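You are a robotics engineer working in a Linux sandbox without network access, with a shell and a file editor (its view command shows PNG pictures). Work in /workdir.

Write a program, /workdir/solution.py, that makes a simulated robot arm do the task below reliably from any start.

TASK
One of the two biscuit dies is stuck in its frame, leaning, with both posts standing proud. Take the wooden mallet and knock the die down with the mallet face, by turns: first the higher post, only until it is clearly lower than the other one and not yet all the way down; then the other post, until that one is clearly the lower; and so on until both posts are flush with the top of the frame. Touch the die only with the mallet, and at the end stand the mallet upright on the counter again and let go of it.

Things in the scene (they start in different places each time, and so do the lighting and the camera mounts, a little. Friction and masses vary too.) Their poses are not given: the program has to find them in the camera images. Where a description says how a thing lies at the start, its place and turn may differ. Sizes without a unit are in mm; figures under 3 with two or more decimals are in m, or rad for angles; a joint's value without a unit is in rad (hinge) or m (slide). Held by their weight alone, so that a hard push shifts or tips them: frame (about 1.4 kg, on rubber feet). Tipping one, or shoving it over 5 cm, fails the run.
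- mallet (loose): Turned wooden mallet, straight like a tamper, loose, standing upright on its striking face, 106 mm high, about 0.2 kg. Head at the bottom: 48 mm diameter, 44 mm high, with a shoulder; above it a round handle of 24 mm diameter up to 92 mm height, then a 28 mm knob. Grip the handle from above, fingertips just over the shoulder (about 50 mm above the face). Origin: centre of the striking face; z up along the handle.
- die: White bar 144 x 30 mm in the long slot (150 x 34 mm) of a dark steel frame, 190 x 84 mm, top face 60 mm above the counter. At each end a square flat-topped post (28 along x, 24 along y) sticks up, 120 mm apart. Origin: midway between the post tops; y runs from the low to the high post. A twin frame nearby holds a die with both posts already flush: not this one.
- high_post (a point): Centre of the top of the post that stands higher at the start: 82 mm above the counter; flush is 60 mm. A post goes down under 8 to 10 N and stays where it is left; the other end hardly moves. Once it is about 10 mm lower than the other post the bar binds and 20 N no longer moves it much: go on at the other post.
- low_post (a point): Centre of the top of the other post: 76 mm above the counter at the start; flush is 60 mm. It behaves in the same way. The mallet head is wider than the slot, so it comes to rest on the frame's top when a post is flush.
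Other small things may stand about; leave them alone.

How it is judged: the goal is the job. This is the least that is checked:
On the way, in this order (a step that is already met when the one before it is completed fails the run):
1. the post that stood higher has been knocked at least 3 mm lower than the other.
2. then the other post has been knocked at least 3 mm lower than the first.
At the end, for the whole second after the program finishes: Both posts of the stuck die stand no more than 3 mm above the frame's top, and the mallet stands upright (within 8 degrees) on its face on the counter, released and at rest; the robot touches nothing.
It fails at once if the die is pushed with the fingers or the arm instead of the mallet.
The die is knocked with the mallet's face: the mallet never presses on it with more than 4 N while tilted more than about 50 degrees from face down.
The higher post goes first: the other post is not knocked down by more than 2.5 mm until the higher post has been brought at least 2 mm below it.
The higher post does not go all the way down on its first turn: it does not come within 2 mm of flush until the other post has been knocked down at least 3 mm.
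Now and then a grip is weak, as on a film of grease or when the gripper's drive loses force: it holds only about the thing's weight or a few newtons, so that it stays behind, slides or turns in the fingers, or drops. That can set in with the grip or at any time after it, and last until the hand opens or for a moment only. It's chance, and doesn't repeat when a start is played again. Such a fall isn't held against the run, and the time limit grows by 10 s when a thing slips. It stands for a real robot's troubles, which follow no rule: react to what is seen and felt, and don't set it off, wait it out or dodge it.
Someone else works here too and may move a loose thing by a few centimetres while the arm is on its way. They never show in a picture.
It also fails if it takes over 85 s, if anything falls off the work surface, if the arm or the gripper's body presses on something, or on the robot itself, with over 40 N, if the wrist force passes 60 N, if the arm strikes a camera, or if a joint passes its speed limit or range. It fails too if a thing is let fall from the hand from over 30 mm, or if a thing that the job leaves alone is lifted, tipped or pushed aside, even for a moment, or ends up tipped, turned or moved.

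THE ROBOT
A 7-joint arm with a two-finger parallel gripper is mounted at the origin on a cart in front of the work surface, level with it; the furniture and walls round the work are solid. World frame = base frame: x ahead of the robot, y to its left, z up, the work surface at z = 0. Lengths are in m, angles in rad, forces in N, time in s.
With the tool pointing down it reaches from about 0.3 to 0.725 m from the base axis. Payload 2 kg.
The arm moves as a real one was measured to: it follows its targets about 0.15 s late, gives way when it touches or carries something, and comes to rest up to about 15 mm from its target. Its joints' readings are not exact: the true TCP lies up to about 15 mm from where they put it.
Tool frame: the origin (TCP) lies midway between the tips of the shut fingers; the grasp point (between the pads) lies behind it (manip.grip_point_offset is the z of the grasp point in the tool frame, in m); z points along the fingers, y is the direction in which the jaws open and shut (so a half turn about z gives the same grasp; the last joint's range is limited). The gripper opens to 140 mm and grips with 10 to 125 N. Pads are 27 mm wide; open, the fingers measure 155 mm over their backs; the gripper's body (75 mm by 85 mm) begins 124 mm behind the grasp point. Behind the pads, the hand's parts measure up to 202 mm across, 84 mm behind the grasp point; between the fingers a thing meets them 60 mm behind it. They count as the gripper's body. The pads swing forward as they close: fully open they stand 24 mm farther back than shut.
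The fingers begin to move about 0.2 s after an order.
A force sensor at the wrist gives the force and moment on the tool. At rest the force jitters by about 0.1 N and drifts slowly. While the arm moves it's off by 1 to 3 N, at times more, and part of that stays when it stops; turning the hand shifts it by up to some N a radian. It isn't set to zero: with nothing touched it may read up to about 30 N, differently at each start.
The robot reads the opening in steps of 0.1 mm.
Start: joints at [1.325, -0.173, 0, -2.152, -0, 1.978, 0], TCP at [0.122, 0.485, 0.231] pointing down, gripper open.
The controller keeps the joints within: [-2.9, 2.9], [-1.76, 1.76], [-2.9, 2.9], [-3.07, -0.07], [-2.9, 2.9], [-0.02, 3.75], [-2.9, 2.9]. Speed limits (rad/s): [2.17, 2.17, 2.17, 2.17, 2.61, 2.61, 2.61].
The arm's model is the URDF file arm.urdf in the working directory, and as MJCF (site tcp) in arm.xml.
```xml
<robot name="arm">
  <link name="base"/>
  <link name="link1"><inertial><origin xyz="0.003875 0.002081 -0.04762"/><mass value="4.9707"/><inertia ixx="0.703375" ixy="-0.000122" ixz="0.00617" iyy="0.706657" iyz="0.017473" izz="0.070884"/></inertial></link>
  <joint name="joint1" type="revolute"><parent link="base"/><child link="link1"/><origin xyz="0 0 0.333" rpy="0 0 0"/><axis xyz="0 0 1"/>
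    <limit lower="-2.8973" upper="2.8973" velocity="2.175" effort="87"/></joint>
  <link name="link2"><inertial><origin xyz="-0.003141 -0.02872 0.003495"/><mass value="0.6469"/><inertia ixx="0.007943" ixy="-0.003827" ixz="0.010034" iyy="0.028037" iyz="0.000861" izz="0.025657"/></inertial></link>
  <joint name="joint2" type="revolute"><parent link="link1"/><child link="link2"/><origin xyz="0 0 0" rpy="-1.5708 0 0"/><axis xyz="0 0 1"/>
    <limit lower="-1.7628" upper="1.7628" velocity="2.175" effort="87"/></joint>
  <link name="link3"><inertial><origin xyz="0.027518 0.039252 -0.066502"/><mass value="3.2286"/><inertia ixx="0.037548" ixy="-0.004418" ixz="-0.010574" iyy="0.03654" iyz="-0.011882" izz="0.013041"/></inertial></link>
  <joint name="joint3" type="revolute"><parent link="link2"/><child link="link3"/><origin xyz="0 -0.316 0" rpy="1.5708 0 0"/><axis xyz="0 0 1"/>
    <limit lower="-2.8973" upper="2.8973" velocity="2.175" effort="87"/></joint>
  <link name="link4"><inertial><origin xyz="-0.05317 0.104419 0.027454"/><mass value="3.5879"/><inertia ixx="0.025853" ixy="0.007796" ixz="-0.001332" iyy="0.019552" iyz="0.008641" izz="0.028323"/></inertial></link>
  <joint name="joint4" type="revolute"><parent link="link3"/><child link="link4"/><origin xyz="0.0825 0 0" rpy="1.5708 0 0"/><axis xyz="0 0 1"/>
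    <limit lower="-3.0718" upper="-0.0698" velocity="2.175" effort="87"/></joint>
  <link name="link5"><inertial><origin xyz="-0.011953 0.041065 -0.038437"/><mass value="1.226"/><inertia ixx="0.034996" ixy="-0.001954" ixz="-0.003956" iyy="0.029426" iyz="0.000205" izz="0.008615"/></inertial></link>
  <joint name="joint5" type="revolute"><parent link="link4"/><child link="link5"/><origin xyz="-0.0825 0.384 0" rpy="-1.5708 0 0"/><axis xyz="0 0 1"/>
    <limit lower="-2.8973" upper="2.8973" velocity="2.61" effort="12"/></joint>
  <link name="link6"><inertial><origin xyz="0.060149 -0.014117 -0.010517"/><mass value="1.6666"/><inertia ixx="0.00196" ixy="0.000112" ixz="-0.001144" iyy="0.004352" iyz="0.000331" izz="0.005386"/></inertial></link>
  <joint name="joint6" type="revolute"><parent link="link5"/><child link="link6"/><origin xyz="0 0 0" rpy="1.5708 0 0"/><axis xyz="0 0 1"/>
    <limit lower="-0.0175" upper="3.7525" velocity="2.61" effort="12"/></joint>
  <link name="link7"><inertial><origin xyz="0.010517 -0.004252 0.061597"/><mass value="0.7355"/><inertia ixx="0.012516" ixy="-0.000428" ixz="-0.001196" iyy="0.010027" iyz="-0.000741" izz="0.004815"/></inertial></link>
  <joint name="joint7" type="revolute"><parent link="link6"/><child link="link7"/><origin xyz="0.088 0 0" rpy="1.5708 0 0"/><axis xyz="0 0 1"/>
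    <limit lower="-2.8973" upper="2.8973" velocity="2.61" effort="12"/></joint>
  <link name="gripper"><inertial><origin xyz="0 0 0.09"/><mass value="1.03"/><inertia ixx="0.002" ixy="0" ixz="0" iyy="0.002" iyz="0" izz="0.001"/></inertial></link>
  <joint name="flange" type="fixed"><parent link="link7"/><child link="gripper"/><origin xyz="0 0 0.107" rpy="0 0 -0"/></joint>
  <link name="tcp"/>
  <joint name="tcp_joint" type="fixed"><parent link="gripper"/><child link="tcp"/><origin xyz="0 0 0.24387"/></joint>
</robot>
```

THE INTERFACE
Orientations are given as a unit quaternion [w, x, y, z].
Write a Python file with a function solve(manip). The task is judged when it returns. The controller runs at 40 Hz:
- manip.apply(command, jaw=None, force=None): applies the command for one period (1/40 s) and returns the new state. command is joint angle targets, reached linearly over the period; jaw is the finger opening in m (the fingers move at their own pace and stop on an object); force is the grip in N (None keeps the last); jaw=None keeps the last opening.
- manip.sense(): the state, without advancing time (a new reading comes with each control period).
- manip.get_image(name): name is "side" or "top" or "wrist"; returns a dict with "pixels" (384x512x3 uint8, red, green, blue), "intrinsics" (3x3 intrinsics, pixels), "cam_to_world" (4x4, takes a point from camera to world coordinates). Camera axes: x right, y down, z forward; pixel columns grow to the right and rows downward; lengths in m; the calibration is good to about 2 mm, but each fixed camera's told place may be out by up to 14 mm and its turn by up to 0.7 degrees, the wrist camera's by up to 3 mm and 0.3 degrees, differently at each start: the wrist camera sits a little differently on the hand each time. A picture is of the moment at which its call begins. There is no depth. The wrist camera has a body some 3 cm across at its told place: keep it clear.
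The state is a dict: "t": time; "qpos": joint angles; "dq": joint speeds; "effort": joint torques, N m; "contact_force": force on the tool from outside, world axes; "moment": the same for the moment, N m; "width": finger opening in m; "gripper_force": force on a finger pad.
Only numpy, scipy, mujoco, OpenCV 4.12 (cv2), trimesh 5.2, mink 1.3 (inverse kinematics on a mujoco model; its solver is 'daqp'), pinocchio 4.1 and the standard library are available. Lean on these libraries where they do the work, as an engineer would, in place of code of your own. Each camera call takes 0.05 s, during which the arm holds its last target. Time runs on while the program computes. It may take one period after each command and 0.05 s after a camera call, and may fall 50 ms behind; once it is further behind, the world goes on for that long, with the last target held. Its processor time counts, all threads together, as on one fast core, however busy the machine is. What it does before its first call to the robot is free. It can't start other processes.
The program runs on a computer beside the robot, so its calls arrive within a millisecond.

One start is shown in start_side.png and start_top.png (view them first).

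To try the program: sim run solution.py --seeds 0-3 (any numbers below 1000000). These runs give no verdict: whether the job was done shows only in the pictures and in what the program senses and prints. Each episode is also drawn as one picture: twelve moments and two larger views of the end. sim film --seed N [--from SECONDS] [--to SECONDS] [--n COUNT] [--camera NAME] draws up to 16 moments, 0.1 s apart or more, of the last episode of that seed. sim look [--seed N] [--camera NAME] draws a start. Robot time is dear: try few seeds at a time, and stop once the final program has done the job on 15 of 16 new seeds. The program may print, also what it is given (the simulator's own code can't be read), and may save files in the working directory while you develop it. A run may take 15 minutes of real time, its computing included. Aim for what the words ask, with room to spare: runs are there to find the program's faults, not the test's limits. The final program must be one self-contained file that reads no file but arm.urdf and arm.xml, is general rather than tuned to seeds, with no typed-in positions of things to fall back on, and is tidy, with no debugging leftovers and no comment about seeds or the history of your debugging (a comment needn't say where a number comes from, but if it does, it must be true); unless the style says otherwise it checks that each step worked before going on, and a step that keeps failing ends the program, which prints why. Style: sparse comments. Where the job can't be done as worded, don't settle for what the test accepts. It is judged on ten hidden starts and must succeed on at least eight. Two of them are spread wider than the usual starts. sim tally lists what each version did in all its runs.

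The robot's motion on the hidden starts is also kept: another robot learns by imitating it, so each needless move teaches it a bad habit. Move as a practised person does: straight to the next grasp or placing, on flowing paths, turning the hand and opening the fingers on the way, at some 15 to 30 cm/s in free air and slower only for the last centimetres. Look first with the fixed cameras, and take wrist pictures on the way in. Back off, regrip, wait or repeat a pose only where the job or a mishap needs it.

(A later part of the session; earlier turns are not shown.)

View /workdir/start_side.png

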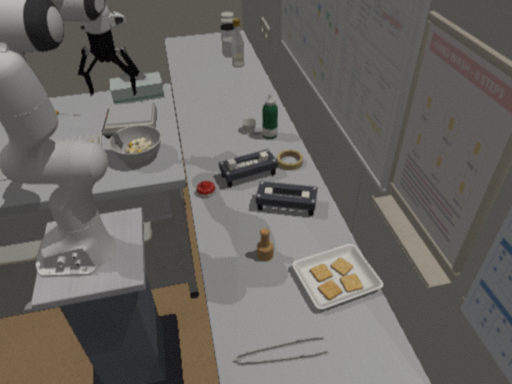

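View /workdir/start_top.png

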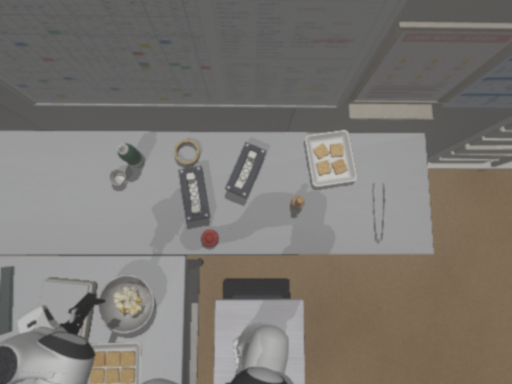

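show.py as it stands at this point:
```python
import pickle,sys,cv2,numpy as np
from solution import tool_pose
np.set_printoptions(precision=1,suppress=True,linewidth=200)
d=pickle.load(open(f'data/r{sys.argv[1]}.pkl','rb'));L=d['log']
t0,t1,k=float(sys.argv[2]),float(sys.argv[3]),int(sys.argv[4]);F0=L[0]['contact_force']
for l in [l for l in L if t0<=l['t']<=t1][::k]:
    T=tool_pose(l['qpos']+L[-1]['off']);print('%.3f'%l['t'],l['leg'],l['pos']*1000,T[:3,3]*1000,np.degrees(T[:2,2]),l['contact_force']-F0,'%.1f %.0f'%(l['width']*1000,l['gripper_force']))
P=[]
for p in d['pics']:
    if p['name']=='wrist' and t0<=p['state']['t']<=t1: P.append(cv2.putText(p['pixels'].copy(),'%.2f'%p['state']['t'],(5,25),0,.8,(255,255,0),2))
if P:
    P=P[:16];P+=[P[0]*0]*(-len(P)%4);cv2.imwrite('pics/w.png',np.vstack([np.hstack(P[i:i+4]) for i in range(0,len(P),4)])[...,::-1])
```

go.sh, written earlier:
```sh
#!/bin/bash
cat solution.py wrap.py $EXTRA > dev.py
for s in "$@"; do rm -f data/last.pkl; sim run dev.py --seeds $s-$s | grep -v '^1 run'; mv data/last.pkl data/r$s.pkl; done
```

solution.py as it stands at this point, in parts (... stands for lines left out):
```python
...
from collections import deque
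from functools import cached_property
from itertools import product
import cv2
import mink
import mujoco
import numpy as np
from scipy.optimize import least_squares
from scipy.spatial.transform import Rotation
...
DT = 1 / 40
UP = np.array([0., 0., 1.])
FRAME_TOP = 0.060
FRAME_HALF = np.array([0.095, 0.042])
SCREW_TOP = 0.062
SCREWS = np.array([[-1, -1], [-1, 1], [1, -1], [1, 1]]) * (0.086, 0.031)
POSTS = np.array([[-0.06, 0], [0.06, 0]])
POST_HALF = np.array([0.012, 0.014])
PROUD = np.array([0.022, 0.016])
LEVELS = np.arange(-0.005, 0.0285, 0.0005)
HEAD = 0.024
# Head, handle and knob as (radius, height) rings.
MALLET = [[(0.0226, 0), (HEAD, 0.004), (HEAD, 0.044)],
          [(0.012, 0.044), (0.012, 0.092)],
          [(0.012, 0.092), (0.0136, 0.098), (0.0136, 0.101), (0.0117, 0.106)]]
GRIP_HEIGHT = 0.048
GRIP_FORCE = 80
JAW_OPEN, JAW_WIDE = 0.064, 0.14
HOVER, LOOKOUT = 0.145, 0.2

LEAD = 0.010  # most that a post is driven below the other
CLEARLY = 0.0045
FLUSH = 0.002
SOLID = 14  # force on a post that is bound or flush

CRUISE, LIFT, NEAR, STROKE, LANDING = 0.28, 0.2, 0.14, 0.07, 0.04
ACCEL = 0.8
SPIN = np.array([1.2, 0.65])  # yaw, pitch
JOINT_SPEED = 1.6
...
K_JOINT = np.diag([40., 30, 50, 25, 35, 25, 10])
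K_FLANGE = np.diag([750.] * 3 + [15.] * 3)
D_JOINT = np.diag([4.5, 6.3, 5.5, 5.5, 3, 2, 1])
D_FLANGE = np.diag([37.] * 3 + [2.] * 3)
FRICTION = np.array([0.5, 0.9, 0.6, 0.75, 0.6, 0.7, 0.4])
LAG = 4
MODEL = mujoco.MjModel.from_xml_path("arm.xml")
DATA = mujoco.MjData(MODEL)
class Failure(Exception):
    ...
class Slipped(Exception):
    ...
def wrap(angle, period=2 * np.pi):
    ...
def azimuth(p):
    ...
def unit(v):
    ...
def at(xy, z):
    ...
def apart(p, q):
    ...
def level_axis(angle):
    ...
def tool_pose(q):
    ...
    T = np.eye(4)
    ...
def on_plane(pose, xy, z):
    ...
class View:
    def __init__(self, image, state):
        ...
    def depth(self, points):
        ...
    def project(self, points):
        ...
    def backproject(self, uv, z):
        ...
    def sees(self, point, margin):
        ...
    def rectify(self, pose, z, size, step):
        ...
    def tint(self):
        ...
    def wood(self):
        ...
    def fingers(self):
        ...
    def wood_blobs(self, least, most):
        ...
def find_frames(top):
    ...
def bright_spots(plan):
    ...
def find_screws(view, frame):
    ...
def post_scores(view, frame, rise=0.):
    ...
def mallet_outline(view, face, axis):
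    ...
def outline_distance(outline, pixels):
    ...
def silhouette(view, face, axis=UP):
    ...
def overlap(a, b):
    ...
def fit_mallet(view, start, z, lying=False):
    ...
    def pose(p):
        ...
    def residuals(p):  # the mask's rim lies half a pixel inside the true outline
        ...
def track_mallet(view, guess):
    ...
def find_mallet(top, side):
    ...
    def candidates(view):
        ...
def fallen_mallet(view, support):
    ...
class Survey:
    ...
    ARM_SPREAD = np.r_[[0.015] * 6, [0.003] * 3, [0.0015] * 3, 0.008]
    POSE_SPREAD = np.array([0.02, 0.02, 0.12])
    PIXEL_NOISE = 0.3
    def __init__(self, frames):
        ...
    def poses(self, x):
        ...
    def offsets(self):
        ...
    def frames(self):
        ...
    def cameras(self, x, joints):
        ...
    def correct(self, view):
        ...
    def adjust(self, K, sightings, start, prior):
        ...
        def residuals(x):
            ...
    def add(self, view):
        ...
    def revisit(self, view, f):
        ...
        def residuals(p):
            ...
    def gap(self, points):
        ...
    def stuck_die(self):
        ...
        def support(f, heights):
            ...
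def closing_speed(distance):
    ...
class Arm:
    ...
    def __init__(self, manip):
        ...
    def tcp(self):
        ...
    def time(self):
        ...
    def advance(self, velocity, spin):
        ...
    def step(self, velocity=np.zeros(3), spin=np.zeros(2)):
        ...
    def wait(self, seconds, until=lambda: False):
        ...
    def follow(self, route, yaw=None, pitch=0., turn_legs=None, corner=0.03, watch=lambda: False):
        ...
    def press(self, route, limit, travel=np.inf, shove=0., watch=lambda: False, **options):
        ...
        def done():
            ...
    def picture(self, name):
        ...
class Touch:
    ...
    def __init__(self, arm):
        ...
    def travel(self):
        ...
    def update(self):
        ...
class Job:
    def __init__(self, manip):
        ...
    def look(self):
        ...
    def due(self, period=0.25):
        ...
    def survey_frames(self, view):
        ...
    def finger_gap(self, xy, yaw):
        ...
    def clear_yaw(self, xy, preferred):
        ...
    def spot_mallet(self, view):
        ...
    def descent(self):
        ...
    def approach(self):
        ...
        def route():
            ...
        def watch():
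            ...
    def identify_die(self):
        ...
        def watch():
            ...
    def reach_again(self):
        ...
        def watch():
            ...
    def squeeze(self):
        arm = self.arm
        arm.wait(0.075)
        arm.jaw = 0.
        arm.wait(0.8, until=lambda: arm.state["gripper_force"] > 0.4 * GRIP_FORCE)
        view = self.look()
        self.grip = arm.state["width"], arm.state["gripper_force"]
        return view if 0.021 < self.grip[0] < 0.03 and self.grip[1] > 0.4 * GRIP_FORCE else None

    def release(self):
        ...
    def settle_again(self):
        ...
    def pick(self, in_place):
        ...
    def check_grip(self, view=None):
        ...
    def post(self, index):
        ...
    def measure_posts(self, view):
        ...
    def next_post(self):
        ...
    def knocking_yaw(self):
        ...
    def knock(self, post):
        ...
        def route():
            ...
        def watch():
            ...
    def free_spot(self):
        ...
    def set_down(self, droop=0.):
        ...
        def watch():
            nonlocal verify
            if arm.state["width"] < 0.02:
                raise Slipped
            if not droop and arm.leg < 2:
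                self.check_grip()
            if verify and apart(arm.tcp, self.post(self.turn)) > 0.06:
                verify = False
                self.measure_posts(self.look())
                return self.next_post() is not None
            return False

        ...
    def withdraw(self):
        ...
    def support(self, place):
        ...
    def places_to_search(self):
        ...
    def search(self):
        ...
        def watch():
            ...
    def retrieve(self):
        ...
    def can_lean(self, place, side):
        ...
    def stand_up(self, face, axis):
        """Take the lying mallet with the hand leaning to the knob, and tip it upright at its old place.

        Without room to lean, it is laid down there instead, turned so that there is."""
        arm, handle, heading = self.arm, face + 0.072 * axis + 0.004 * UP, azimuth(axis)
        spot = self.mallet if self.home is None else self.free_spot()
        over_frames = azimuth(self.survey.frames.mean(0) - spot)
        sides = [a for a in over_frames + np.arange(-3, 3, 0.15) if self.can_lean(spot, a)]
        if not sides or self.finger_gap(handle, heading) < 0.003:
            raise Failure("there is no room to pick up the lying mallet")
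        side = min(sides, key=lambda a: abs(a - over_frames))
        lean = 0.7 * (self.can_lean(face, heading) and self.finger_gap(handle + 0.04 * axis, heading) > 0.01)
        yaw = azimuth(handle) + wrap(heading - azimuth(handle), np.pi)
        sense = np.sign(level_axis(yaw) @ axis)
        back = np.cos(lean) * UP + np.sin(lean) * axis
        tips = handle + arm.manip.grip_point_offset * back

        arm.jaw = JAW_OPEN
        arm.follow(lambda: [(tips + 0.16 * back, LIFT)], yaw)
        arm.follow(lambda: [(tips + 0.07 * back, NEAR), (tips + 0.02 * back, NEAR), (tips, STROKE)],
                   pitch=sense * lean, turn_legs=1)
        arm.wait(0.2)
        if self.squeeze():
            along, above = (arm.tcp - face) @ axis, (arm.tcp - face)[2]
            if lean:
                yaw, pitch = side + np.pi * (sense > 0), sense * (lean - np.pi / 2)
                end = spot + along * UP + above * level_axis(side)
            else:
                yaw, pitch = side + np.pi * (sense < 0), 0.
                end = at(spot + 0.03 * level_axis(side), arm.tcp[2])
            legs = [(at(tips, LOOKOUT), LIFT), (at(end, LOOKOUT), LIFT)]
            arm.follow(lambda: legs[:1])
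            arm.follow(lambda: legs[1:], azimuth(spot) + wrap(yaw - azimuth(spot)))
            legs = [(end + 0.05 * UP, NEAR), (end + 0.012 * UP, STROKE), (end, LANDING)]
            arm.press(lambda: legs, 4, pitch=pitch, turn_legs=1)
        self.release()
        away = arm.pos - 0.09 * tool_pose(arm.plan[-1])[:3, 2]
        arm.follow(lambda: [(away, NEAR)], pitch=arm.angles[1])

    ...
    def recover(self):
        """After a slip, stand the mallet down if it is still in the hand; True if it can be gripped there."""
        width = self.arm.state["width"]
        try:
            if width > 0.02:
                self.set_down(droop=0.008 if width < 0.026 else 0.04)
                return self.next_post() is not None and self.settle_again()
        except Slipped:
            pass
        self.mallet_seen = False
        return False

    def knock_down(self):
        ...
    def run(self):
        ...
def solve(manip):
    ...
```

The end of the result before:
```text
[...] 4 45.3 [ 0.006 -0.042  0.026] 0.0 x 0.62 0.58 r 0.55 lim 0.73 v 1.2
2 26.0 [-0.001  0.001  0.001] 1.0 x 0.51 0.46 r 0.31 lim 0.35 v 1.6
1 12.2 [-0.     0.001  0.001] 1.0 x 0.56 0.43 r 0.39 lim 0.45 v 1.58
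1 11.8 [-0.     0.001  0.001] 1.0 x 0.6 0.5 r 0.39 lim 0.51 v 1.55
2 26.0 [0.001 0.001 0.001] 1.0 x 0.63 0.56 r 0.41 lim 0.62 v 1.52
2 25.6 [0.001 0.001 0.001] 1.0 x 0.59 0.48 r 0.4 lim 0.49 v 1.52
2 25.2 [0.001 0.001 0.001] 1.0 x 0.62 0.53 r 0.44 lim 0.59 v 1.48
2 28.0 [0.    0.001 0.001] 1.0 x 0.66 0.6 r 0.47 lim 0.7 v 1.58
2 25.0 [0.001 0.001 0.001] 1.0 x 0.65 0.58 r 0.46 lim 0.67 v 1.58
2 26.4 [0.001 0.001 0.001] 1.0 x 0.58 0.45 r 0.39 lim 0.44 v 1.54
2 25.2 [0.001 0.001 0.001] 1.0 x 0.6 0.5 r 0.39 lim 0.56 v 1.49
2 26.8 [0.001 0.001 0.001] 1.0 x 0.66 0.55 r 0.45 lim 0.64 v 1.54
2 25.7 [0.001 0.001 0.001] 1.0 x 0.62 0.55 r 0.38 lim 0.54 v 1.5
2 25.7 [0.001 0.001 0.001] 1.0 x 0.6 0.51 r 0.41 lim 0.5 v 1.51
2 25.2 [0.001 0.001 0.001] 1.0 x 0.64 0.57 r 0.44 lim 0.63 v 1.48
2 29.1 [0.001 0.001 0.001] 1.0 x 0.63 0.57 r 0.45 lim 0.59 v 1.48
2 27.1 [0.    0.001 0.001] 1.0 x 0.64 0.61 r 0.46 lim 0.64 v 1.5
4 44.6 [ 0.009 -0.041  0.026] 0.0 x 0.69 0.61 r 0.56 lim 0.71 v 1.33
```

```bash
cd /workdir && python - <<'E'
exec(open('ed.py').read())
rep("np.arange(-3, 3, 0.15) if self.can_lean(spot, a)]","np.arange(-1.5, 1.5, 0.05) if self.can_lean(spot, a)]")
rep("""        side = min(sides, key=lambda a: abs(a - over_frames))
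        lean = 0.7 * (self.can_lean(face, heading) and self.finger_gap(handle + 0.04 * axis, heading) > 0.01)
""","""        side = sides[len(sides) // 2]
        roomy = any(self.can_lean(face, heading + turn) for turn in (-0.2, -0.1, 0, 0.1, 0.2))
        lean = 0.7 * (roomy and self.finger_gap(handle + 0.04 * axis, heading) > 0.01)
""")
save()
E
OMP_NUM_THREADS=1 python t16.py; EXTRA=injA.py ./go.sh 18
```

```text
2 28.0 [0.001 0.001 0.001] 1.0 x 0.63 0.55 r 0.45 lim 0.62 v 1.47
2 27.1 [0.    0.001 0.001] 1.0 x 0.69 0.6 r 0.47 lim 0.66 v 1.46
2 28.9 [0.001 0.001 0.001] 1.0 x 0.66 0.58 r 0.48 lim 0.72 v 1.5
2 25.5 [0.001 0.001 0.001] 1.0 x 0.54 0.46 r 0.32 lim 0.37 v 1.56
1 12.2 [-0.     0.001  0.001] 1.0 x 0.56 0.43 r 0.39 lim 0.45 v 1.58
1 12.2 [-0.001  0.001  0.001] 1.0 x 0.57 0.5 r 0.39 lim 0.51 v 1.55
2 25.9 [0.    0.001 0.001] 1.0 x 0.62 0.56 r 0.41 lim 0.62 v 1.6
2 25.4 [0.001 0.001 0.001] 1.0 x 0.58 0.48 r 0.39 lim 0.49 v 1.52
2 25.1 [0.001 0.001 0.001] 1.0 x 0.61 0.53 r 0.43 lim 0.59 v 1.56
2 27.9 [0.001 0.001 0.001] 1.0 x 0.68 0.6 r 0.5 lim 0.7 v 1.45
2 25.0 [0.001 0.001 0.001] 1.0 x 0.65 0.58 r 0.47 lim 0.67 v 1.47
2 26.5 [0.001 0.001 0.001] 1.0 x 0.56 0.45 r 0.37 lim 0.45 v 1.54
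1 13.9 [0.001 0.001 0.001] 1.0 x 0.59 0.5 r 0.31 lim 0.36 v 1.6
2 26.8 [0.001 0.001 0.001] 1.0 x 0.66 0.55 r 0.45 lim 0.64 v 1.54
2 25.6 [0.    0.001 0.001] 1.0 x 0.6 0.55 r 0.38 lim 0.55 v 1.49
2 25.5 [0.001 0.001 0.001] 1.0 x 0.59 0.51 r 0.4 lim 0.51 v 1.51
2 25.2 [0.001 0.001 0.001] 1.0 x 0.64 0.57 r 0.44 lim 0.63 v 1.48
1 11.8 [0.001 0.001 0.001] 1.0 x 0.61 0.57 r 0.36 lim 0.52 v 1.6
2 26.8 [0.    0.001 0.001] 1.0 x 0.66 0.61 r 0.47 lim 0.63 v 1.47
2 28.1 [0.001 0.001 0.001] 1.0 x 0.69 0.61 r 0.5 lim 0.74 v 1.44
seed 18: ran (32.7 s, 0.12 s of it while the program computed)
  peaks (forces smoothed over 0.04 s; joint_speed as a share of its limit): {'wrist_N': 4.65, 'joint_speed': 0.48}
  printed:
    survey [ 0.0018 -0.0005 -0.0139  0.0214  0.0046 -0.025 ] 0.0032 [104.0602  96.8052  36.4419  37.7041] (1, array([0.022, 0.016])) True
    grip 5.0 (0.023842000000000002, 78.1444442391512) [0.0006 0.0006 0.0489]
    SLIP 5.425 0.024366000000000002 54.582287338662354 False
    INJECT 5.425 [ 0.4752 -0.2951  0.0705]
    found 7.8 [ 0.45   -0.3438  0.024 ] [-0.1269 -0.9919  0.    ]
    grip 11.425 (0.019519, 79.54777345061302) [-0.0325 -0.1205  0.0097]
    found 14.45 [ 0.4482 -0.3438  0.024 ] [-0.0451 -0.999   0.    ]
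    grip 17.825 (0.019519, 79.80449840426445) [-0.0287 -0.1214  0.0097]
    found 20.775 [ 0.4472 -0.3434  0.024 ] [ 0.0194 -0.9998  0.    ]
    grip 24.1 (0.019519, 79.68152225017548) [-0.0245 -0.1206  0.0097]
    found 27.0 [ 0.4457 -0.3435  0.024 ] [ 0.0967 -0.9953  0.    ]
    grip 30.275 (0.019519, 79.83616590499878) [-0.021  -0.1209  0.0097]
    Stopped: could not stand the mallet up again
seed 18 drawn, picture: /workdir/pics/film_44_18.png
```

```bash
cd /workdir && python show.py 18 5.2 15 8
```

View /workdir/pics/w.png

```text
5.200 0 [ 473.6 -294.6   66.8] [ 474.4 -294.3   50. ] [0.2 0.1] [ 0.8 -0.6 -3.6] 23.7 78
5.400 1 [ 473.6 -294.6  100.6] [ 475.1 -295.    66.7] [ 0.2 -0. ] [-0.1  0.8 -3.8] 24.4 55
5.600 0 [ 473.6 -294.6  126.6] [ 475.5 -295.3  104.8] [ 0.2 -0. ] [ 0.9 -0.  -1.3] 24.4 54
5.800 0 [ 473.6 -294.6  120.6] [ 475.  -295.   128.8] [ 0.3 -0.1] [ 0.1 -0.2  1.3] 34.1 0
6.000 0 [ 473.6 -294.6   93.1] [ 472.5 -293.4  118. ] [-0.1  0.1] [0.2 0.2 1.3] 34.1 0
6.200 0 [ 473.6 -294.6   71.9] [ 472.  -293.1   87.6] [-0.2  0.2] [ 0.5  0.2 -1.5] 0.1 0
6.400 0 [ 473.6 -294.6   80.7] [ 473.2 -293.8   72.1] [-0.1  0.1] [ 0.5 -0.3 -1.2] 22.4 0
6.600 0 [ 473.6 -294.6  117.1] [ 475.2 -295.1   85.9] [ 0.3 -0.1] [ 1.4 -0.6 -2. ] 63.9 0
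6.800 0 [ 473.6 -294.6  157.1] [ 475.9 -295.5  126.3] [ 0.4 -0.2] [0.3 1.2 0.4] 64.1 0
7.000 0 [ 473.6 -294.6  189.7] [ 475.2 -295.   165.4] [ 0.3 -0.1] [-0.2 -0.3  0.1] 68.1 0
7.200 1 [ 473.6 -294.6  199.6] [ 474.8 -294.9  193.1] [ 0.2 -0.1] [0.3 0.5 1.8] 117.6 0
7.400 1 [ 473.6 -294.6  199.6] [ 473.9 -294.6  198.6] [ 0.1 -0. ] [ 0.4 -0.1 -0.5] 140.0 0
7.650 1 [ 473.6 -294.6  199.6] [ 473.6 -294.5  198.8] [ 0.1 -0. ] [ 0.4 -0.1 -0. ] 140.0 0
7.900 0 [ 470.8 -304.7  195.3] [ 473.5 -294.6  199.5] [ 0. -0.] [1.  0.6 0.1] 140.0 0
8.100 0 [ 461.3 -339.9  188. ] [ 466.3 -309.3  195.9] [-0.2  0.1] [ 1.   1.9 -0.1] 117.6 0
8.300 0 [ 451.1 -377.5  178.7] [ 455.5 -347.8  186.9] [-0.3  0.1] [ 0.1 -1.  -0.6] 67.7 0
8.500 0 [ 443.1 -406.9  171.3] [ 446.8 -384.1  177.2] [-0.4  0.1] [ 1.3 -1.5 -1.4] 64.1 0
8.700 0 [ 440.9 -414.9  169.3] [ 439.9 -409.9  171. ] [-0.3  0.1] [-0.4 -2.3  0.1] 64.1 0
8.900 0 [ 440.9 -415.2  169.2] [ 439.5 -414.5  169.7] [-0.2  0. ] [ 0.7 -0.  -0.6] 64.1 0
9.100 0 [ 440.8 -415.2  169.2] [ 441.1 -414.1  169.6] [-0.1  0. ] [ 0.7 -0.7 -0.2] 64.1 0
9.300 0 [ 440.8 -415.2  166.2] [ 440.7 -415.3  169. ] [0. 0.] [ 0.8 -0.1  0.2] 64.1 0
9.500 0 [ 440.8 -415.2  141.2] [ 441.4 -415.9  162.8] [0. 0.] [ 0.8 -0.3  1.5] 64.1 0
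9.700 0 [ 440.8 -415.2  113.2] [ 441.3 -415.7  134.5] [-0.   0.1] [ 1.  -0.8 -0.4] 64.1 0
9.900 0 [ 440.8 -415.2   85.2] [ 441.5 -415.7  106.9] [0.  0.1] [ 0.8 -0.3  0.7] 64.1 0
10.100 1 [ 440.8 -415.2   57.2] [ 441.3 -415.5   79.8] [0.1 0. ] [0.7 0.1 0.4] 64.1 0
10.300 1 [ 440.8 -415.2   31.4] [ 441.2 -415.3   51.7] [0.1 0.1] [ 0.2 -0.3 -0.3] 64.1 0
10.500 2 [ 440.8 -415.2   17.3] [ 441.4 -415.3   28.4] [0.1 0.1] [ 1.3 -0.5 -0.5] 64.1 0
10.700 2 [ 440.8 -415.2    9.6] [ 441.3 -415.2   15.7] [0.1 0.1] [ 1.1 -0.3 -0.3] 64.1 0
10.900 2 [ 440.8 -415.2    9.6] [ 441.1 -415.    10. ] [0.1 0.1] [ 0.7 -0.3  0.2] 64.1 0
11.100 2 [ 440.8 -415.2    9.6] [ 441.  -415.     9.9] [0.1 0.1] [ 0.8 -0.4  0.3] 64.1 0
11.300 2 [ 440.8 -415.2    9.6] [ 441.  -414.9    9.7] [0.1 0.1] [ 0.6 -0.4  0.4] 35.4 0
11.550 2 [ 440.8 -415.2    9.6] [ 441.1 -415.2    9.8] [0.1 0. ] [0.2 0.6 4. ] 19.5 80
11.750 0 [ 440.8 -415.2   11.1] [ 441.1 -415.1    9.3] [0.1 0. ] [ 0.5 -0.1 -0.2] 48.2 0
11.950 0 [ 440.8 -415.2   34.1] [ 441.9 -415.9   11.8] [ 0.2 -0.1] [ 0.2 -0.8 -2.2] 64.1 0
12.150 0 [ 440.8 -415.2   62.1] [ 443.  -417.1   37.9] [ 0.4 -0.3] [ 0.4 -0.5 -0.3] 64.1 0
12.350 0 [ 440.8 -415.2   89.3] [ 442.5 -416.7   67.8] [ 0.3 -0.2] [ 0.4 -0.7 -0.7] 64.1 0
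12.550 0 [ 440.8 -415.2   99.2] [ 441.8 -416.    92. ] [ 0.2 -0.1] [ 0.2 -1.  -0.3] 64.1 0
12.750 0 [ 440.8 -415.2  118.9] [ 441.4 -415.2  100.2] [ 0.1 -0.1] [ 0.5 -0.5 -1.7] 64.1 0
12.950 0 [ 440.8 -415.2  158.7] [ 441.7 -415.4  125.3] [ 0.  -0.1] [-0.3  0.2 -0.5] 64.1 0
13.150 0 [ 440.8 -415.2  190.6] [ 441.3 -415.5  167.2] [ 0.1 -0.1] [ 0.  -0.5  0.6] 68.1 0
13.350 1 [ 440.8 -415.2  199.6] [ 440.7 -415.4  193.5] [-0.  -0.1] [ 0.4 -0.1  1.6] 117.6 0
13.550 1 [ 440.8 -415.2  200. ] [ 440.6 -415.6  198. ] [-0.1 -0.1] [ 0.7 -0.3 -0.3] 140.0 0
13.750 1 [ 440.8 -415.2  200. ] [ 440.5 -415.8  198.9] [-0.1 -0.1] [ 0.4 -0.  -0.2] 140.0 0
13.950 1 [ 440.8 -415.2  200. ] [ 440.5 -415.6  200.4] [-0.1 -0.2] [ 0.6 -0.1 -0.2] 140.0 0
14.200 1 [ 440.8 -415.2  200. ] [ 440.3 -415.4  200.4] [-0.1 -0.1] [ 1.  -0.7 -0. ] 140.0 0
14.400 1 [ 440.8 -415.2  200. ] [ 440.3 -415.4  200.4] [-0.1 -0.1] [ 0.7 -0.6 -0.2] 140.0 0
14.650 0 [ 444.  -415.6  177.1] [ 440.  -415.1  197.9] [-0.2  0. ] [-0.2  0.3  1.9] 140.0 0
14.850 0 [ 444.9 -415.7  169.5] [ 441.8 -414.9  174.3] [-0.4  0.2] [ 1.2  0.7 -1.9] 92.6 0
```

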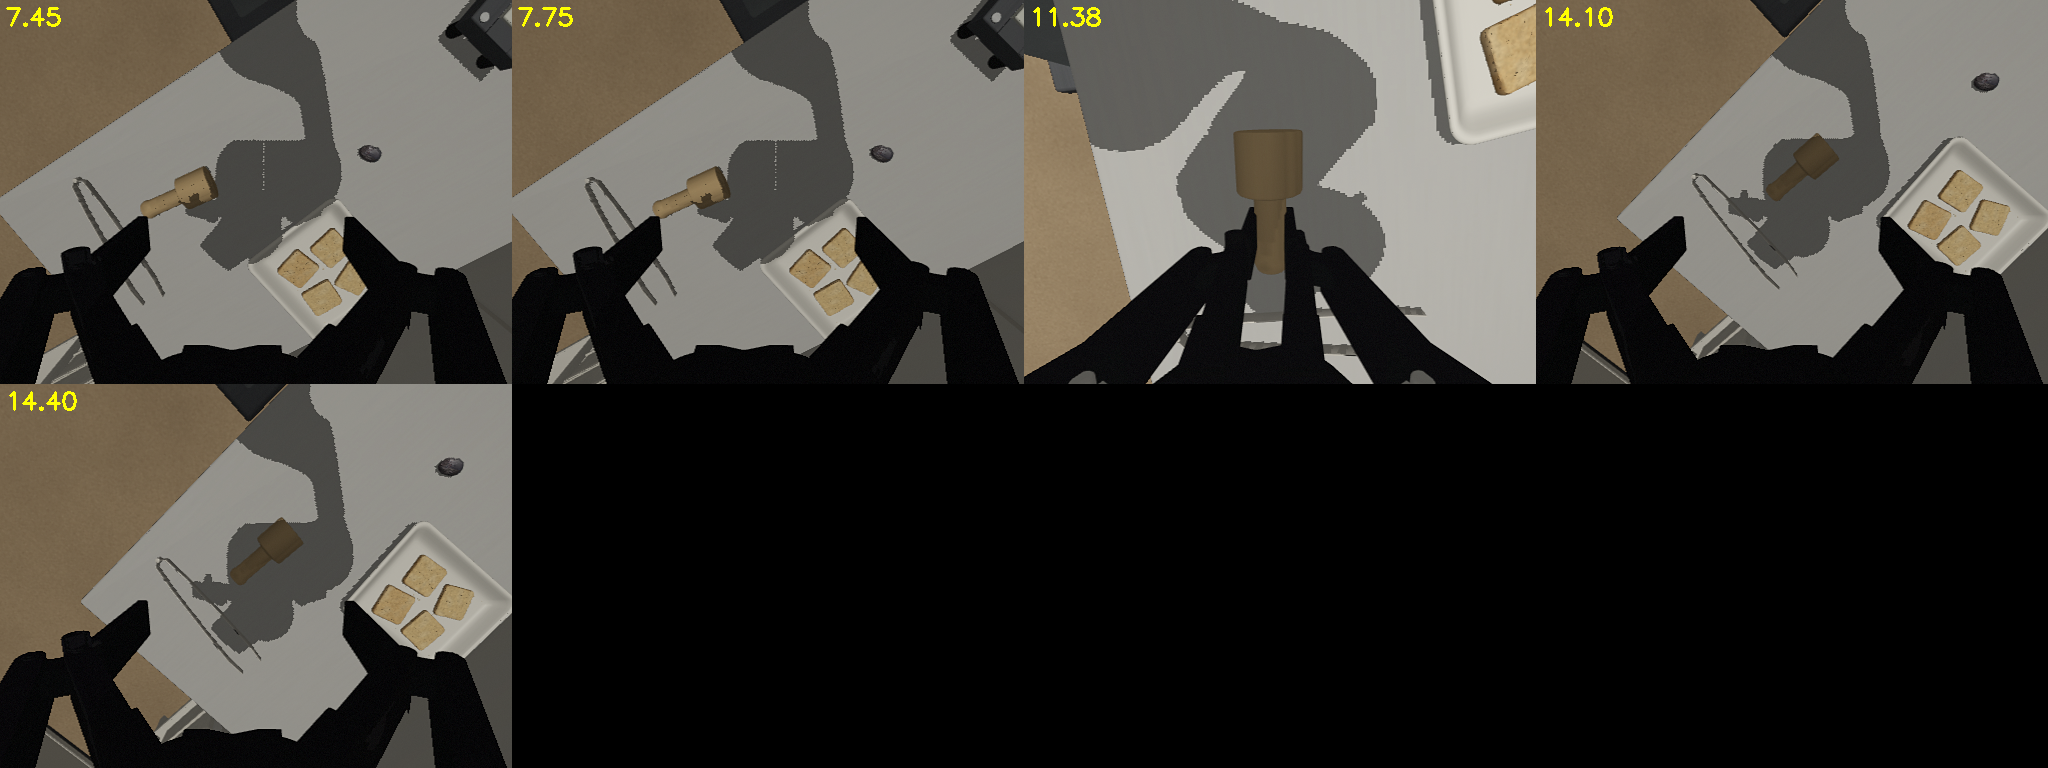

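```bash
cd /workdir && python - <<'E'
exec(open('ed.py').read())
rep("JAW_OPEN, JAW_WIDE = 0.064, 0.14\n","JAW_EMPTY, JAW_OPEN, JAW_WIDE = 0.015, 0.064, 0.14\n")
rep("if 0.021 < self.grip[0] < 0.03 and","if JAW_EMPTY < self.grip[0] < 0.03 and")
rep("""            if arm.state["width"] < 0.02:
""","""            if arm.state["width"] < JAW_EMPTY:
""")
rep("""        width = self.arm.state["width"]
        try:
            if width > 0.02:
                self.set_down(droop=0.008 if width < 0.026 else 0.04)
                return self.next_post() is not None and self.settle_again()
        except Slipped:
            pass
        self.mallet_seen = False
        return False
""","""        try:
            self.set_down(droop=0.03)
        except Slipped:
            self.mallet_seen = False
            return False
        return self.next_post() is not None and self.settle_again()
""")
save()
E
EXTRA=injA.py ./go.sh 18
```

```text
seed 18: ran (9.77 s, 0.19 s of it while the program computed)
  peaks (forces smoothed over 0.04 s; joint_speed as a share of its limit): {'wrist_N': 3.82, 'joint_speed': 0.31}
  printed:
    survey [ 0.0018 -0.0005 -0.0139  0.0214  0.0046 -0.025 ] 0.0032 [104.0602  96.8052  36.4419  37.7041] (1, array([0.022, 0.016])) True
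    grip 5.0 (0.023842000000000002, 78.1444442391512) [0.0006 0.0006 0.0489]
    INJECT 5.425 [ 0.4753 -0.2951  0.0705]
    SLIP 5.65 0.027772 0.0 False
    Stopped: the mallet is nowhere to be seen standing or lying on the counter
seed 18 drawn, picture: /workdir/pics/film_45_18.png
```

```bash
cd /workdir && python show.py 18 5.2 15 8 >/dev/null
```

View /workdir/pics/w.png

View /workdir/pics/film_45_18.png

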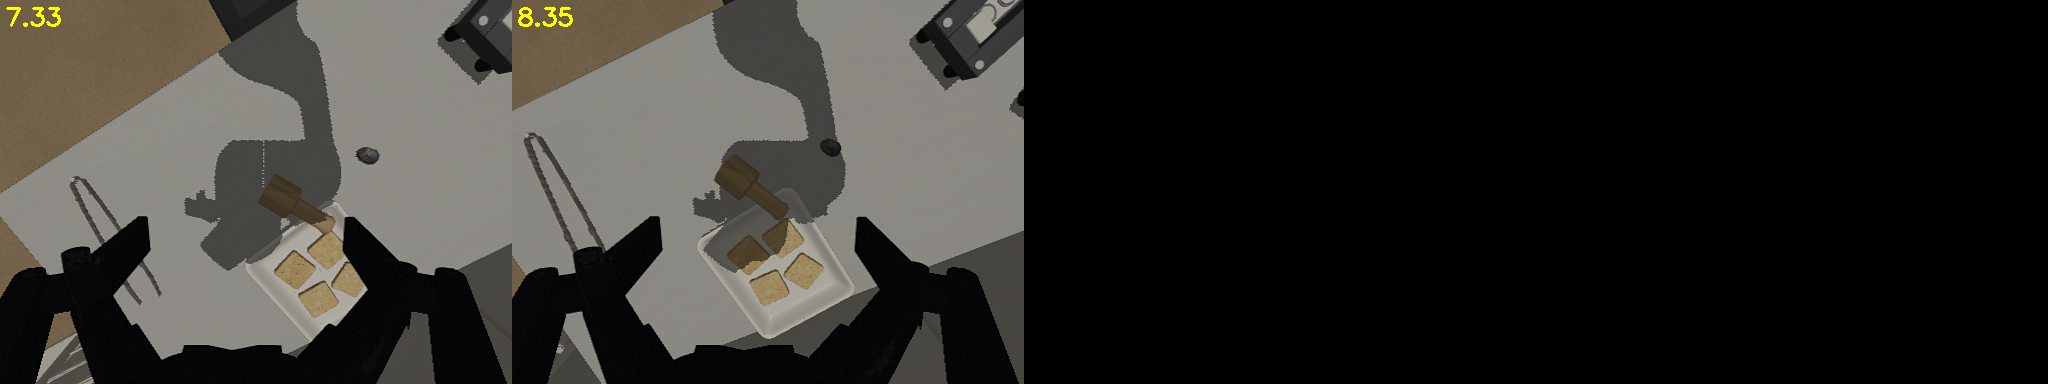

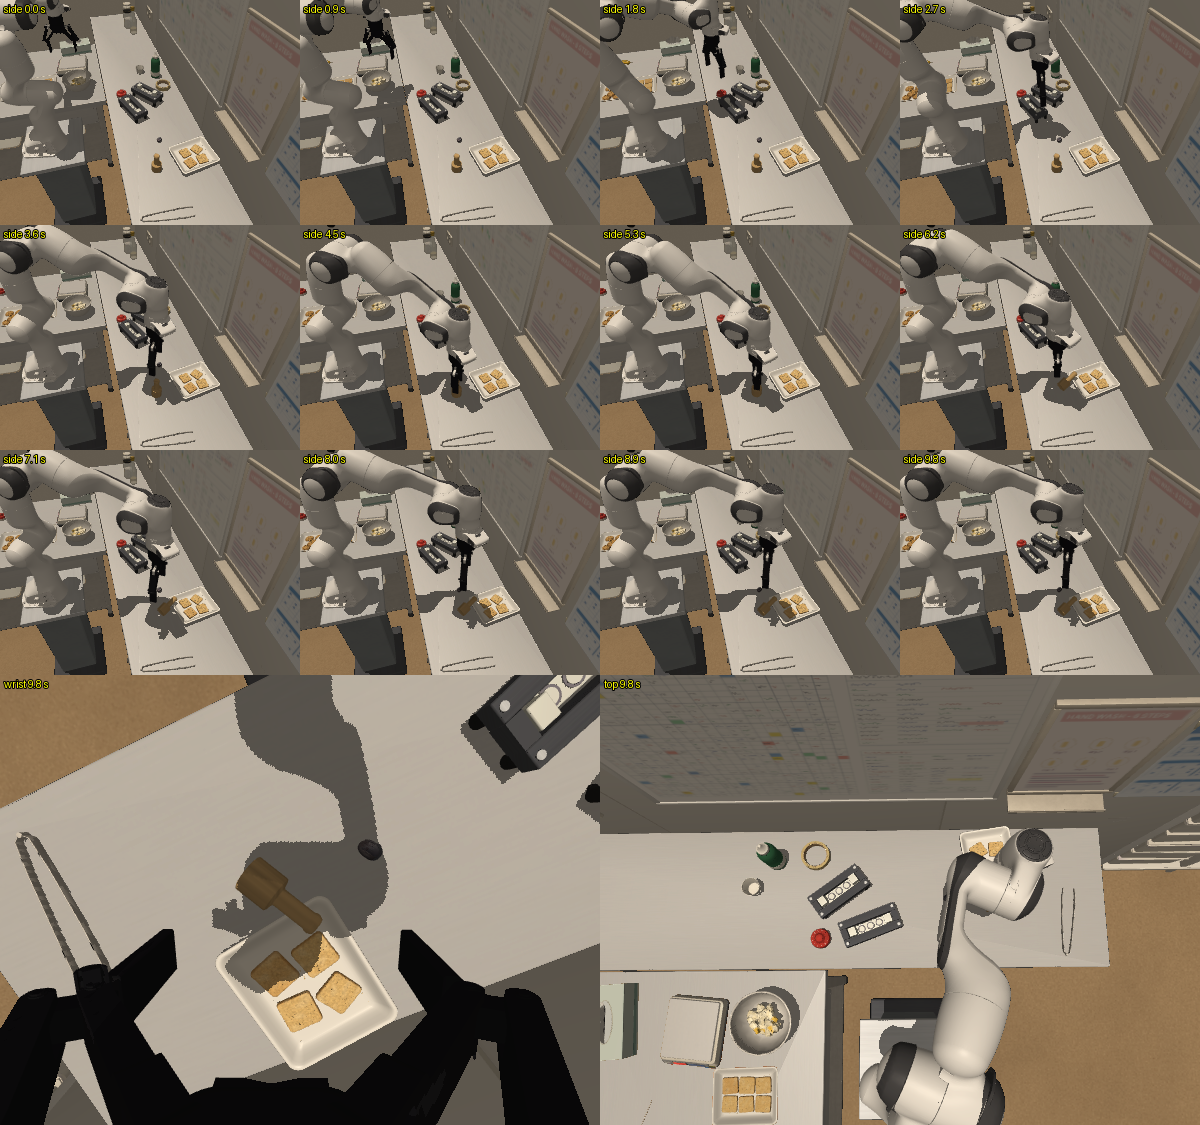

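```bash
cd /workdir && (cat inj.py; echo "_WHEN=lambda j: j.arm.pos[2]>0.14") > injB.py; EXTRA=injB.py ./go.sh 19
```

```text
seed 19: ran (33.02 s, 0.2 s of it while the program computed)
  peaks (forces smoothed over 0.04 s; joint_speed as a share of its limit): {'wrist_N': 22.18, 'joint_speed': 0.58}
  printed:
    survey [ 0.0002  0.0094 -0.0159  0.0244  0.0088 -0.0291] 0.0086 [44.2887 63.8927 57.6504 29.4837] (1, array([0.022, 0.016])) True
    grip 4.6333 (0.023842000000000002, 77.74877358373487) [0.0006 0.0006 0.0489]
    INJECT 5.2333 [ 0.5868 -0.1364  0.1059]
    SLIP 5.4583 0.027903000000000004 0.0 False
    found 7.1833 [ 0.579  -0.1374  0.024 ] [-0.6285 -0.7778  0.    ]
    grip 10.8083 (0.018995, 78.46307247877121) [-0.0408 -0.0439  0.0173]
    found 19.0583 [ 0.591  -0.1361  0.    ] [0. 0. 1.]
    grip 20.9083 (0.023711000000000003, 77.7559827058576) [-0.0018 -0.0023  0.0532]
    posts 22.68 [nan nan] [0.022 0.016]
    posts 23.21 [   nan 0.0168] [0.022 0.016]
    knock 24.36 [0.0215 0.0068] 14.1 [ 0.0004 -0.0034]
    posts 24.98 [0.0064    nan] [0.0073 0.016 ]
    knock 26.08 [ 0.0153 -0.0006] 14.1 [ 0.0004 -0.0029]
    posts 26.71 [0.007   nan] [0.0073 0.0001]
    knock 27.48 [ 0.0065 -0.0003] 14.3 [-0.0021  0.0019]
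    posts 28.11 [   nan 0.0024] [0.     0.0001]
    down 30.4833 0.00020133256385956866 4.402093336007736
    The die is flush and the mallet stands on the counter.
seed 19 drawn, picture: /workdir/pics/film_46_19.png
```

```bash
cd /workdir && python show.py 19 7 22 6; sim film --seed 19 --from 7 --to 22 --n 16 --camera side
```

```text
7.008 1 [575.6 -78.5 200. ] [575.9 -79.6 200.5] [-0.1 -0.3] [ 0.3  0.3 -0.4] 140.0 0
7.208 0 [574.2 -81.1 197.4] [575.4 -79.3 200.2] [-0.1 -0.3] [ 0.2  0.3 -0.3] 140.0 0
7.358 0 [565.  -98.3 192. ] [572.8 -80.8 198.4] [-0.4 -0.2] [0.3 1.7 0.2] 140.0 0
7.508 0 [ 551.4 -123.9  184.2] [563.2 -98.2 192.3] [-0.5 -0.2] [0.3 0.7 0.1] 111.5 0
7.658 0 [ 537.9 -149.3  175.6] [ 549.4 -125.3  184.6] [-0.5 -0.2] [ 0.3 -0.8 -1. ] 73.9 0
7.808 0 [ 524.4 -174.6  166.9] [ 536.  -149.6  175.9] [-0.5 -0.1] [-0.1 -0.7 -0.4] 64.1 0
7.958 0 [ 510.8 -199.9  158.1] [ 522.8 -173.8  167.3] [-0.5 -0.1] [ 0.3 -0.2 -0.5] 64.1 0
8.108 0 [ 497.3 -225.2  149.4] [ 509.2 -199.1  158.7] [-0.5 -0.1] [ 0.7 -0.5  0.4] 64.1 0
8.258 0 [ 485.  -248.3  141.4] [ 495.3 -224.2  150.3] [-0.4 -0.1] [ 0.2 -0.3  0.1] 64.1 0
8.408 0 [ 478.  -261.5  136.9] [ 482.4 -246.8  143.2] [-0.4 -0.1] [-0.1 -0.6  0.4] 64.1 0
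8.558 0 [ 476.7 -263.9  136.1] [ 475.9 -259.9  138.3] [-0.3 -0. ] [-0.4 -0.7 -0.6] 64.1 0
8.708 0 [ 478.4 -261.8  133. ] [ 476.  -262.   136.5] [-0.2 -0. ] [-0.3 -0.  -0.6] 64.1 0
8.858 0 [ 486.5 -251.8  117.5] [ 479.9 -258.   133.2] [0.7 1. ] [0.4 0.5 1.6] 64.1 0
9.008 0 [ 494.9 -241.4  101.4] [ 487.4 -249.7  118.8] [3.6 4.5] [-0.2 -0.9  0. ] 64.1 0
9.158 0 [ 503.4 -230.9   85.3] [ 495.5 -240.4  101.8] [7.2 8.8] [-0.4  0.3 -0.2] 64.1 0
9.308 0 [ 511.9 -220.4   69.2] [ 504.4 -229.9   86.4] [10.6 12.9] [-0.3  0.8 -1. ] 64.1 0
9.458 1 [ 520.4 -209.9   53.2] [ 512.9 -219.6   70.9] [13.9 16.9] [ 0.9  0.2 -0.2] 64.1 0
9.608 1 [ 528.9 -199.3   37.1] [ 520.7 -210.1   54.3] [17.2 20.5] [ 0.3  0.3 -0. ] 64.1 0
9.758 2 [ 534.5 -192.4   26.6] [ 528.5 -201.4   37.4] [20.2 23.8] [-0.2 -0.3 -0.2] 64.1 0
9.908 2 [ 538.7 -187.2   18.5] [ 535.1 -194.2   25.8] [22.1 26.2] [ 0.6 -0.7 -1.5] 64.1 0
10.058 2 [ 541.1 -184.3   14.1] [ 537.2 -192.2   23.4] [22.9 27.2] [-5.8 -2.   4.3] 63.9 4
10.208 2 [ 541.2 -184.2   13.9] [ 537.4 -191.9   23.1] [23.5 27.6] [-8.5 -3.8  8.7] 64.1 6
10.358 2 [ 541.2 -184.2   13.9] [ 537.5 -191.6   22.8] [23.7 27.8] [-11.8  -5.8  13.5] 64.1 9
10.508 2 [ 541.2 -184.2   13.9] [ 537.6 -191.5   22.7] [23.8 27.9] [-12.2  -6.3  16.5] 64.1 10
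10.658 2 [ 541.2 -184.2   13.9] [ 541.3 -192.9   22.5] [24.3 27.9] [ -0.9 -10.3   8.1] 41.8 4
10.858 0 [ 541.2 -184.1   18.9] [ 544.8 -177.    17.3] [23.8 29.6] [ 0.1 -1.1  7.6] 19.0 79
11.008 0 [ 541.2 -184.1   41.4] [ 544.3 -175.    18.6] [22.9 29.2] [ 0.1 -1.1 -0.6] 19.0 78
11.158 0 [ 541.2 -184.1   71.4] [ 539.2 -176.2   27.9] [19.3 25.7] [-0.9 -1.  -3.7] 19.0 78
11.308 0 [ 541.3 -184.1  101.4] [ 540.1 -177.    56.7] [15.9 21.5] [ 1.6  2.  -1.9] 19.0 78
11.458 0 [ 541.3 -184.   131.4] [ 540.2 -179.6   88.9] [13.  17.1] [-0.4 -1.  -2.3] 19.0 78
11.608 0 [ 541.3 -184.   161.4] [ 540.1 -179.7  120.4] [ 9.7 13. ] [ 0.1  0.  -1.8] 19.0 78
11.758 0 [ 541.3 -184.   186.4] [ 540.2 -179.   150.8] [6.2 8.9] [ 1.5 -0.3 -2.9] 19.0 78
11.908 0 [ 541.4 -184.   198.5] [ 540.2 -179.4  177.1] [2.9 4.8] [ 0.2  0.9 -1.8] 19.0 78
12.058 0 [ 541.4 -184.   199.9] [ 539.9 -180.7  192.2] [1.1 2.3] [-0.1  0.8 -1.9] 19.0 78
12.208 0 [ 541.7 -183.6  200. ] [ 539.8 -182.9  196.7] [0.6 1.1] [ 0.3 -0.6 -2.6] 19.0 78
12.358 0 [ 551.6 -174.4  200. ] [ 540.9 -183.1  198.8] [0.4 0.6] [-0.5 -0.1 -3. ] 19.0 78
12.508 0 [ 571.1 -156.4  200. ] [ 549.7 -174.4  200.5] [0.4 0.2] [-1.  -1.4 -2.3] 19.0 78
12.658 0 [ 583.4 -144.9  200. ] [ 568.8 -156.4  200.6] [0.3 0.1] [-0.2  0.5 -2.8] 19.0 78
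12.808 0 [ 586.1 -142.5  200. ] [ 582.6 -144.3  199.5] [0.1 0.1] [ 2.3  1.7 -3.1] 19.0 78
12.958 0 [ 586.3 -142.3  200. ] [ 585.4 -142.8  199.1] [-0.   0.1] [ 0.3  0.4 -2.8] 19.0 78
13.108 0 [ 586.3 -142.3  200. ] [ 584.9 -143.9  199.5] [-0.1  0.1] [-0.3  0.4 -3.3] 19.0 78
13.258 0 [ 586.3 -142.3  200. ] [ 585.3 -142.9  199.9] [-0.1  0. ] [-0.3  0.4 -2. ] 19.0 78
13.408 0 [ 586.3 -142.3  200. ] [ 585.7 -142.   200.1] [-0.1 -0. ] [-0.6  0.5 -2.1] 19.0 78
13.558 0 [ 586.3 -142.3  197. ] [ 585.8 -142.1  200.1] [-0.1 -0. ] [-0.6  0.2 -2.6] 19.0 78
13.708 0 [ 586.3 -142.3  179. ] [ 585.5 -142.8  197.8] [-0.1 -0.8] [-0.  -1.2 -0.3] 19.0 78
13.858 0 [ 586.3 -142.3  158. ] [ 586.5 -143.1  180.3] [ 0.8 -5. ] [ 0.3 -0.2 -1.6] 19.0 78
14.008 0 [ 586.3 -142.3  137. ] [ 586.8 -141.7  156.7] [  2.1 -10.5] [-0.3  0.1 -2.9] 19.0 78
14.158 0 [ 586.3 -142.3  116. ] [ 586.2 -142.2  137. ] [  3.5 -15.8] [ 0.3  0.5 -2.3] 19.0 78
14.308 0 [ 586.3 -142.3  102.6] [ 585.5 -142.6  118.5] [  4.9 -21. ] [ 0.1  0.4 -2.4] 19.0 78
14.458 1 [ 586.3 -142.3  103.7] [ 585.9 -142.   104.3] [  6.3 -25.8] [-0.7 -0.2 -3.9] 19.0 78
14.608 1 [ 586.3 -142.3   96.5] [ 588.5 -140.1  102.1] [  7.9 -30.2] [ 0.2  1.1 -2.1] 19.0 78
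14.758 1 [ 586.3 -142.3   86. ] [ 588.5 -139.9   97.1] [  9.  -34.4] [-0.4  0.  -1.6] 19.0 78
14.908 1 [ 586.3 -142.3   75.5] [ 587.1 -139.9   83.9] [  9.8 -38.2] [-0.1  0.7 -2. ] 19.0 78
15.058 2 [ 586.3 -142.3   66.8] [ 586.7 -140.4   73.1] [ 10.2 -40.4] [ 0.1  1.  -2.7] 19.0 78
15.208 2 [ 586.3 -142.3   60.8] [ 588.4 -141.4   66.6] [ 10.5 -41.4] [-2.1  2.2  3.2] 19.0 79
15.358 2 [ 586.3 -142.3   60.3] [ 589.6 -142.6   66.4] [ 10.6 -42.1] [-0.1  0.8  0.8] 19.0 79
15.508 0 [ 586.2 -141.8   60.8] [ 589.3 -142.3   65.5] [ 10.7 -42.3] [ 0.5 -0.  -0.4] 41.3 0
15.658 0 [ 583.2 -129.6   71.7] [ 589.4 -141.9   65.4] [ 10.7 -42.3] [-0.  -0.4 -0.5] 63.9 0
15.808 0 [ 579.4 -114.    85.2] [ 589.1 -132.2   73.4] [ 10.8 -42.3] [ 0.2 -0.9 -0.6] 64.1 0
15.958 0 [575.6 -98.5  98.9] [ 585.9 -114.6   88.2] [ 10.9 -42.4] [ 0.3 -0.4 -0.6] 64.1 0
16.108 0 [572.  -83.6 112.1] [581.5 -99.3 102.4] [ 10.8 -42.4] [ 0.4  0.5 -0. ] 64.1 0
16.258 0 [570.3 -76.7 118.1] [577.2 -85.  115.2] [ 10.8 -42.4] [-0.3  1.6 -0.1] 64.1 0
16.408 0 [570.2 -76.2 124.1] [574.4 -76.9 122.1] [ 10.8 -42.4] [-0.7  1.2 -0.4] 64.1 0
16.558 0 [570.2 -76.2 147.4] [573.3 -76.2 127.6] [  9.5 -41.9] [-0.7  1.2 -3.3] 64.1 0
16.708 0 [570.2 -76.2 176.3] [573.5 -76.9 150.6] [  4.7 -39.3] [-0.8  1.9 -1.1] 98.9 0
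16.858 0 [570.2 -76.2 194.7] [572.6 -78.  182.1] [ -1.9 -35.2] [-1.2  0.5  0. ] 136.4 0
17.008 1 [570.2 -76.2 199.6] [571.4 -77.5 199.9] [ -7.3 -29.7] [0.3 0.5 0.7] 140.0 0
17.158 1 [570.2 -76.2 200. ] [570.8 -77.8 204. ] [-10.6 -23.6] [0.6 0.3 0.4] 140.0 0
17.308 1 [570.2 -76.2 200. ] [570.4 -78.5 203.8] [-11.8 -17.2] [ 0.6 -0.6 -1. ] 140.0 0
17.458 1 [570.2 -76.2 200. ] [569.9 -79.1 204.3] [-11.2 -11.1] [ 0.4 -0.3 -0.5] 140.0 0
17.608 1 [570.2 -76.2 200. ] [570.2 -79.3 204.7] [-8.5 -5.9] [ 0.6 -0.6 -1.9] 140.0 0
17.758 1 [570.2 -76.2 200. ] [569.3 -79.4 204.7] [-4.9 -2.4] [-0.7 -0.6 -0.6] 140.0 0
17.908 1 [570.2 -76.2 200. ] [568.1 -78.8 204.7] [-2.7 -1. ] [-0.9  0.6 -0.3] 140.0 0
18.058 1 [570.2 -76.2 200. ] [568.  -78.6 204.5] [-1.7 -0.7] [ 0.1  0.3 -0.4] 140.0 0
18.208 1 [570.2 -76.2 200. ] [567.9 -79.1 204.4] [-1.2 -0.6] [ 0.4  0.4 -0. ] 140.0 0
18.358 1 [570.2 -76.2 200. ] [567.8 -79.3 204.5] [-1.  -0.6] [ 0.3  0.1 -0.4] 140.0 0
18.508 1 [570.2 -76.2 200. ] [567.7 -79.3 204.6] [-0.9 -0.7] [ 0.   0.  -0.2] 140.0 0
18.658 1 [570.2 -76.2 200. ] [567.7 -79.3 204.6] [-0.9 -0.7] [ 0.1 -0.  -0.5] 140.0 0
18.858 1 [570.2 -76.2 200. ] [567.7 -79.3 204.6] [-0.9 -0.7] [ 0.1  0.1 -0.5] 140.0 0
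19.008 1 [570.2 -76.2 200. ] [567.7 -79.3 204.6] [-0.9 -0.7] [-0.   0.2 -0.5] 140.0 0
19.208 1 [576.1 -93.2 182. ] [567.8 -80.4 203.6] [-0.8 -0.7] [0.2 1.1 0.7] 140.0 0
19.358 1 [ 584.8 -118.4  160.9] [572.2 -94.1 189.7] [-0.7 -0.7] [-0.9  2.   0.4] 117.6 0
19.558 2 [ 591.1 -135.7  137.2] [ 582.7 -126.8  159.7] [-0.7 -0.6] [ 1.7  0.8 -1.2] 67.7 0
19.708 2 [ 591.1 -135.4  116.2] [ 587.8 -139.3  143.6] [-0.8 -0.6] [ 1.5 -1.5  0.1] 64.1 0
19.908 2 [ 590.9 -135.1   88.2] [ 588.3 -137.6  115.1] [-0.8 -0.5] [-0.1 -0.2  0.8] 64.1 0
20.058 3 [ 590.9 -135.    71.2] [ 588.2 -137.5   93.8] [-0.8 -0.5] [-0.2 -0.1 -0.3] 64.1 0
20.208 3 [ 590.9 -135.    57.7] [ 588.4 -137.4   76.5] [-0.8 -0.5] [ 1.  -0.  -0.5] 64.1 0
20.358 3 [ 590.9 -135.    49. ] [ 588.5 -137.4   63.5] [-0.8 -0.5] [-0.3  0.9 -0.1] 64.1 0
20.508 3 [ 590.9 -135.    48.4] [ 588.5 -137.3   54.1] [-0.9 -0.5] [ 0.7  0.4 -1.6] 64.1 0
20.658 3 [ 590.9 -135.    48.4] [ 588.6 -137.3   53. ] [-0.8 -0.5] [ 0.1  0.4 -0.7] 64.1 0
20.808 3 [ 590.9 -135.    48.4] [ 588.6 -137.3   53. ] [-0.8 -0.5] [ 0.5 -0.1 -0.6] 35.4 0
21.008 0 [ 590.9 -135.    57.9] [ 589.  -137.3   53.2] [-0.8 -0.5] [0.2 0.5 1.2] 23.7 78
21.158 1 [ 590.9 -135.    72.9] [ 589.5 -137.4   56.7] [-0.7 -0.5] [ 0.3  0.2 -3.8] 23.6 78
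21.308 1 [ 590.9 -135.   100.7] [ 590.2 -137.6   72. ] [-0.6 -0.5] [ 0.2 -0.5 -3.8] 23.6 78
21.458 2 [ 590.8 -134.5  130.1] [ 590.4 -137.9   99.4] [-0.5 -0.6] [ 0.2 -0.7 -4.1] 23.6 78
21.608 2 [ 588.5 -121.2  150.1] [ 589.8 -137.3  130. ] [-0.5 -0.6] [ 0.7 -0.9 -1.5] 23.6 78
21.758 2 [583.1 -90.2 156.5] [ 587.5 -125.8  150.6] [-0.5 -0.5] [-0.6 -1.8 -1.6] 23.6 78
21.908 2 [576.  -48.8 157.1] [583.3 -94.8 157.5] [-0.6 -0.5] [ 0.8 -2.1 -1.4] 23.6 78
picture: /workdir/pics/part_0_19.png
```

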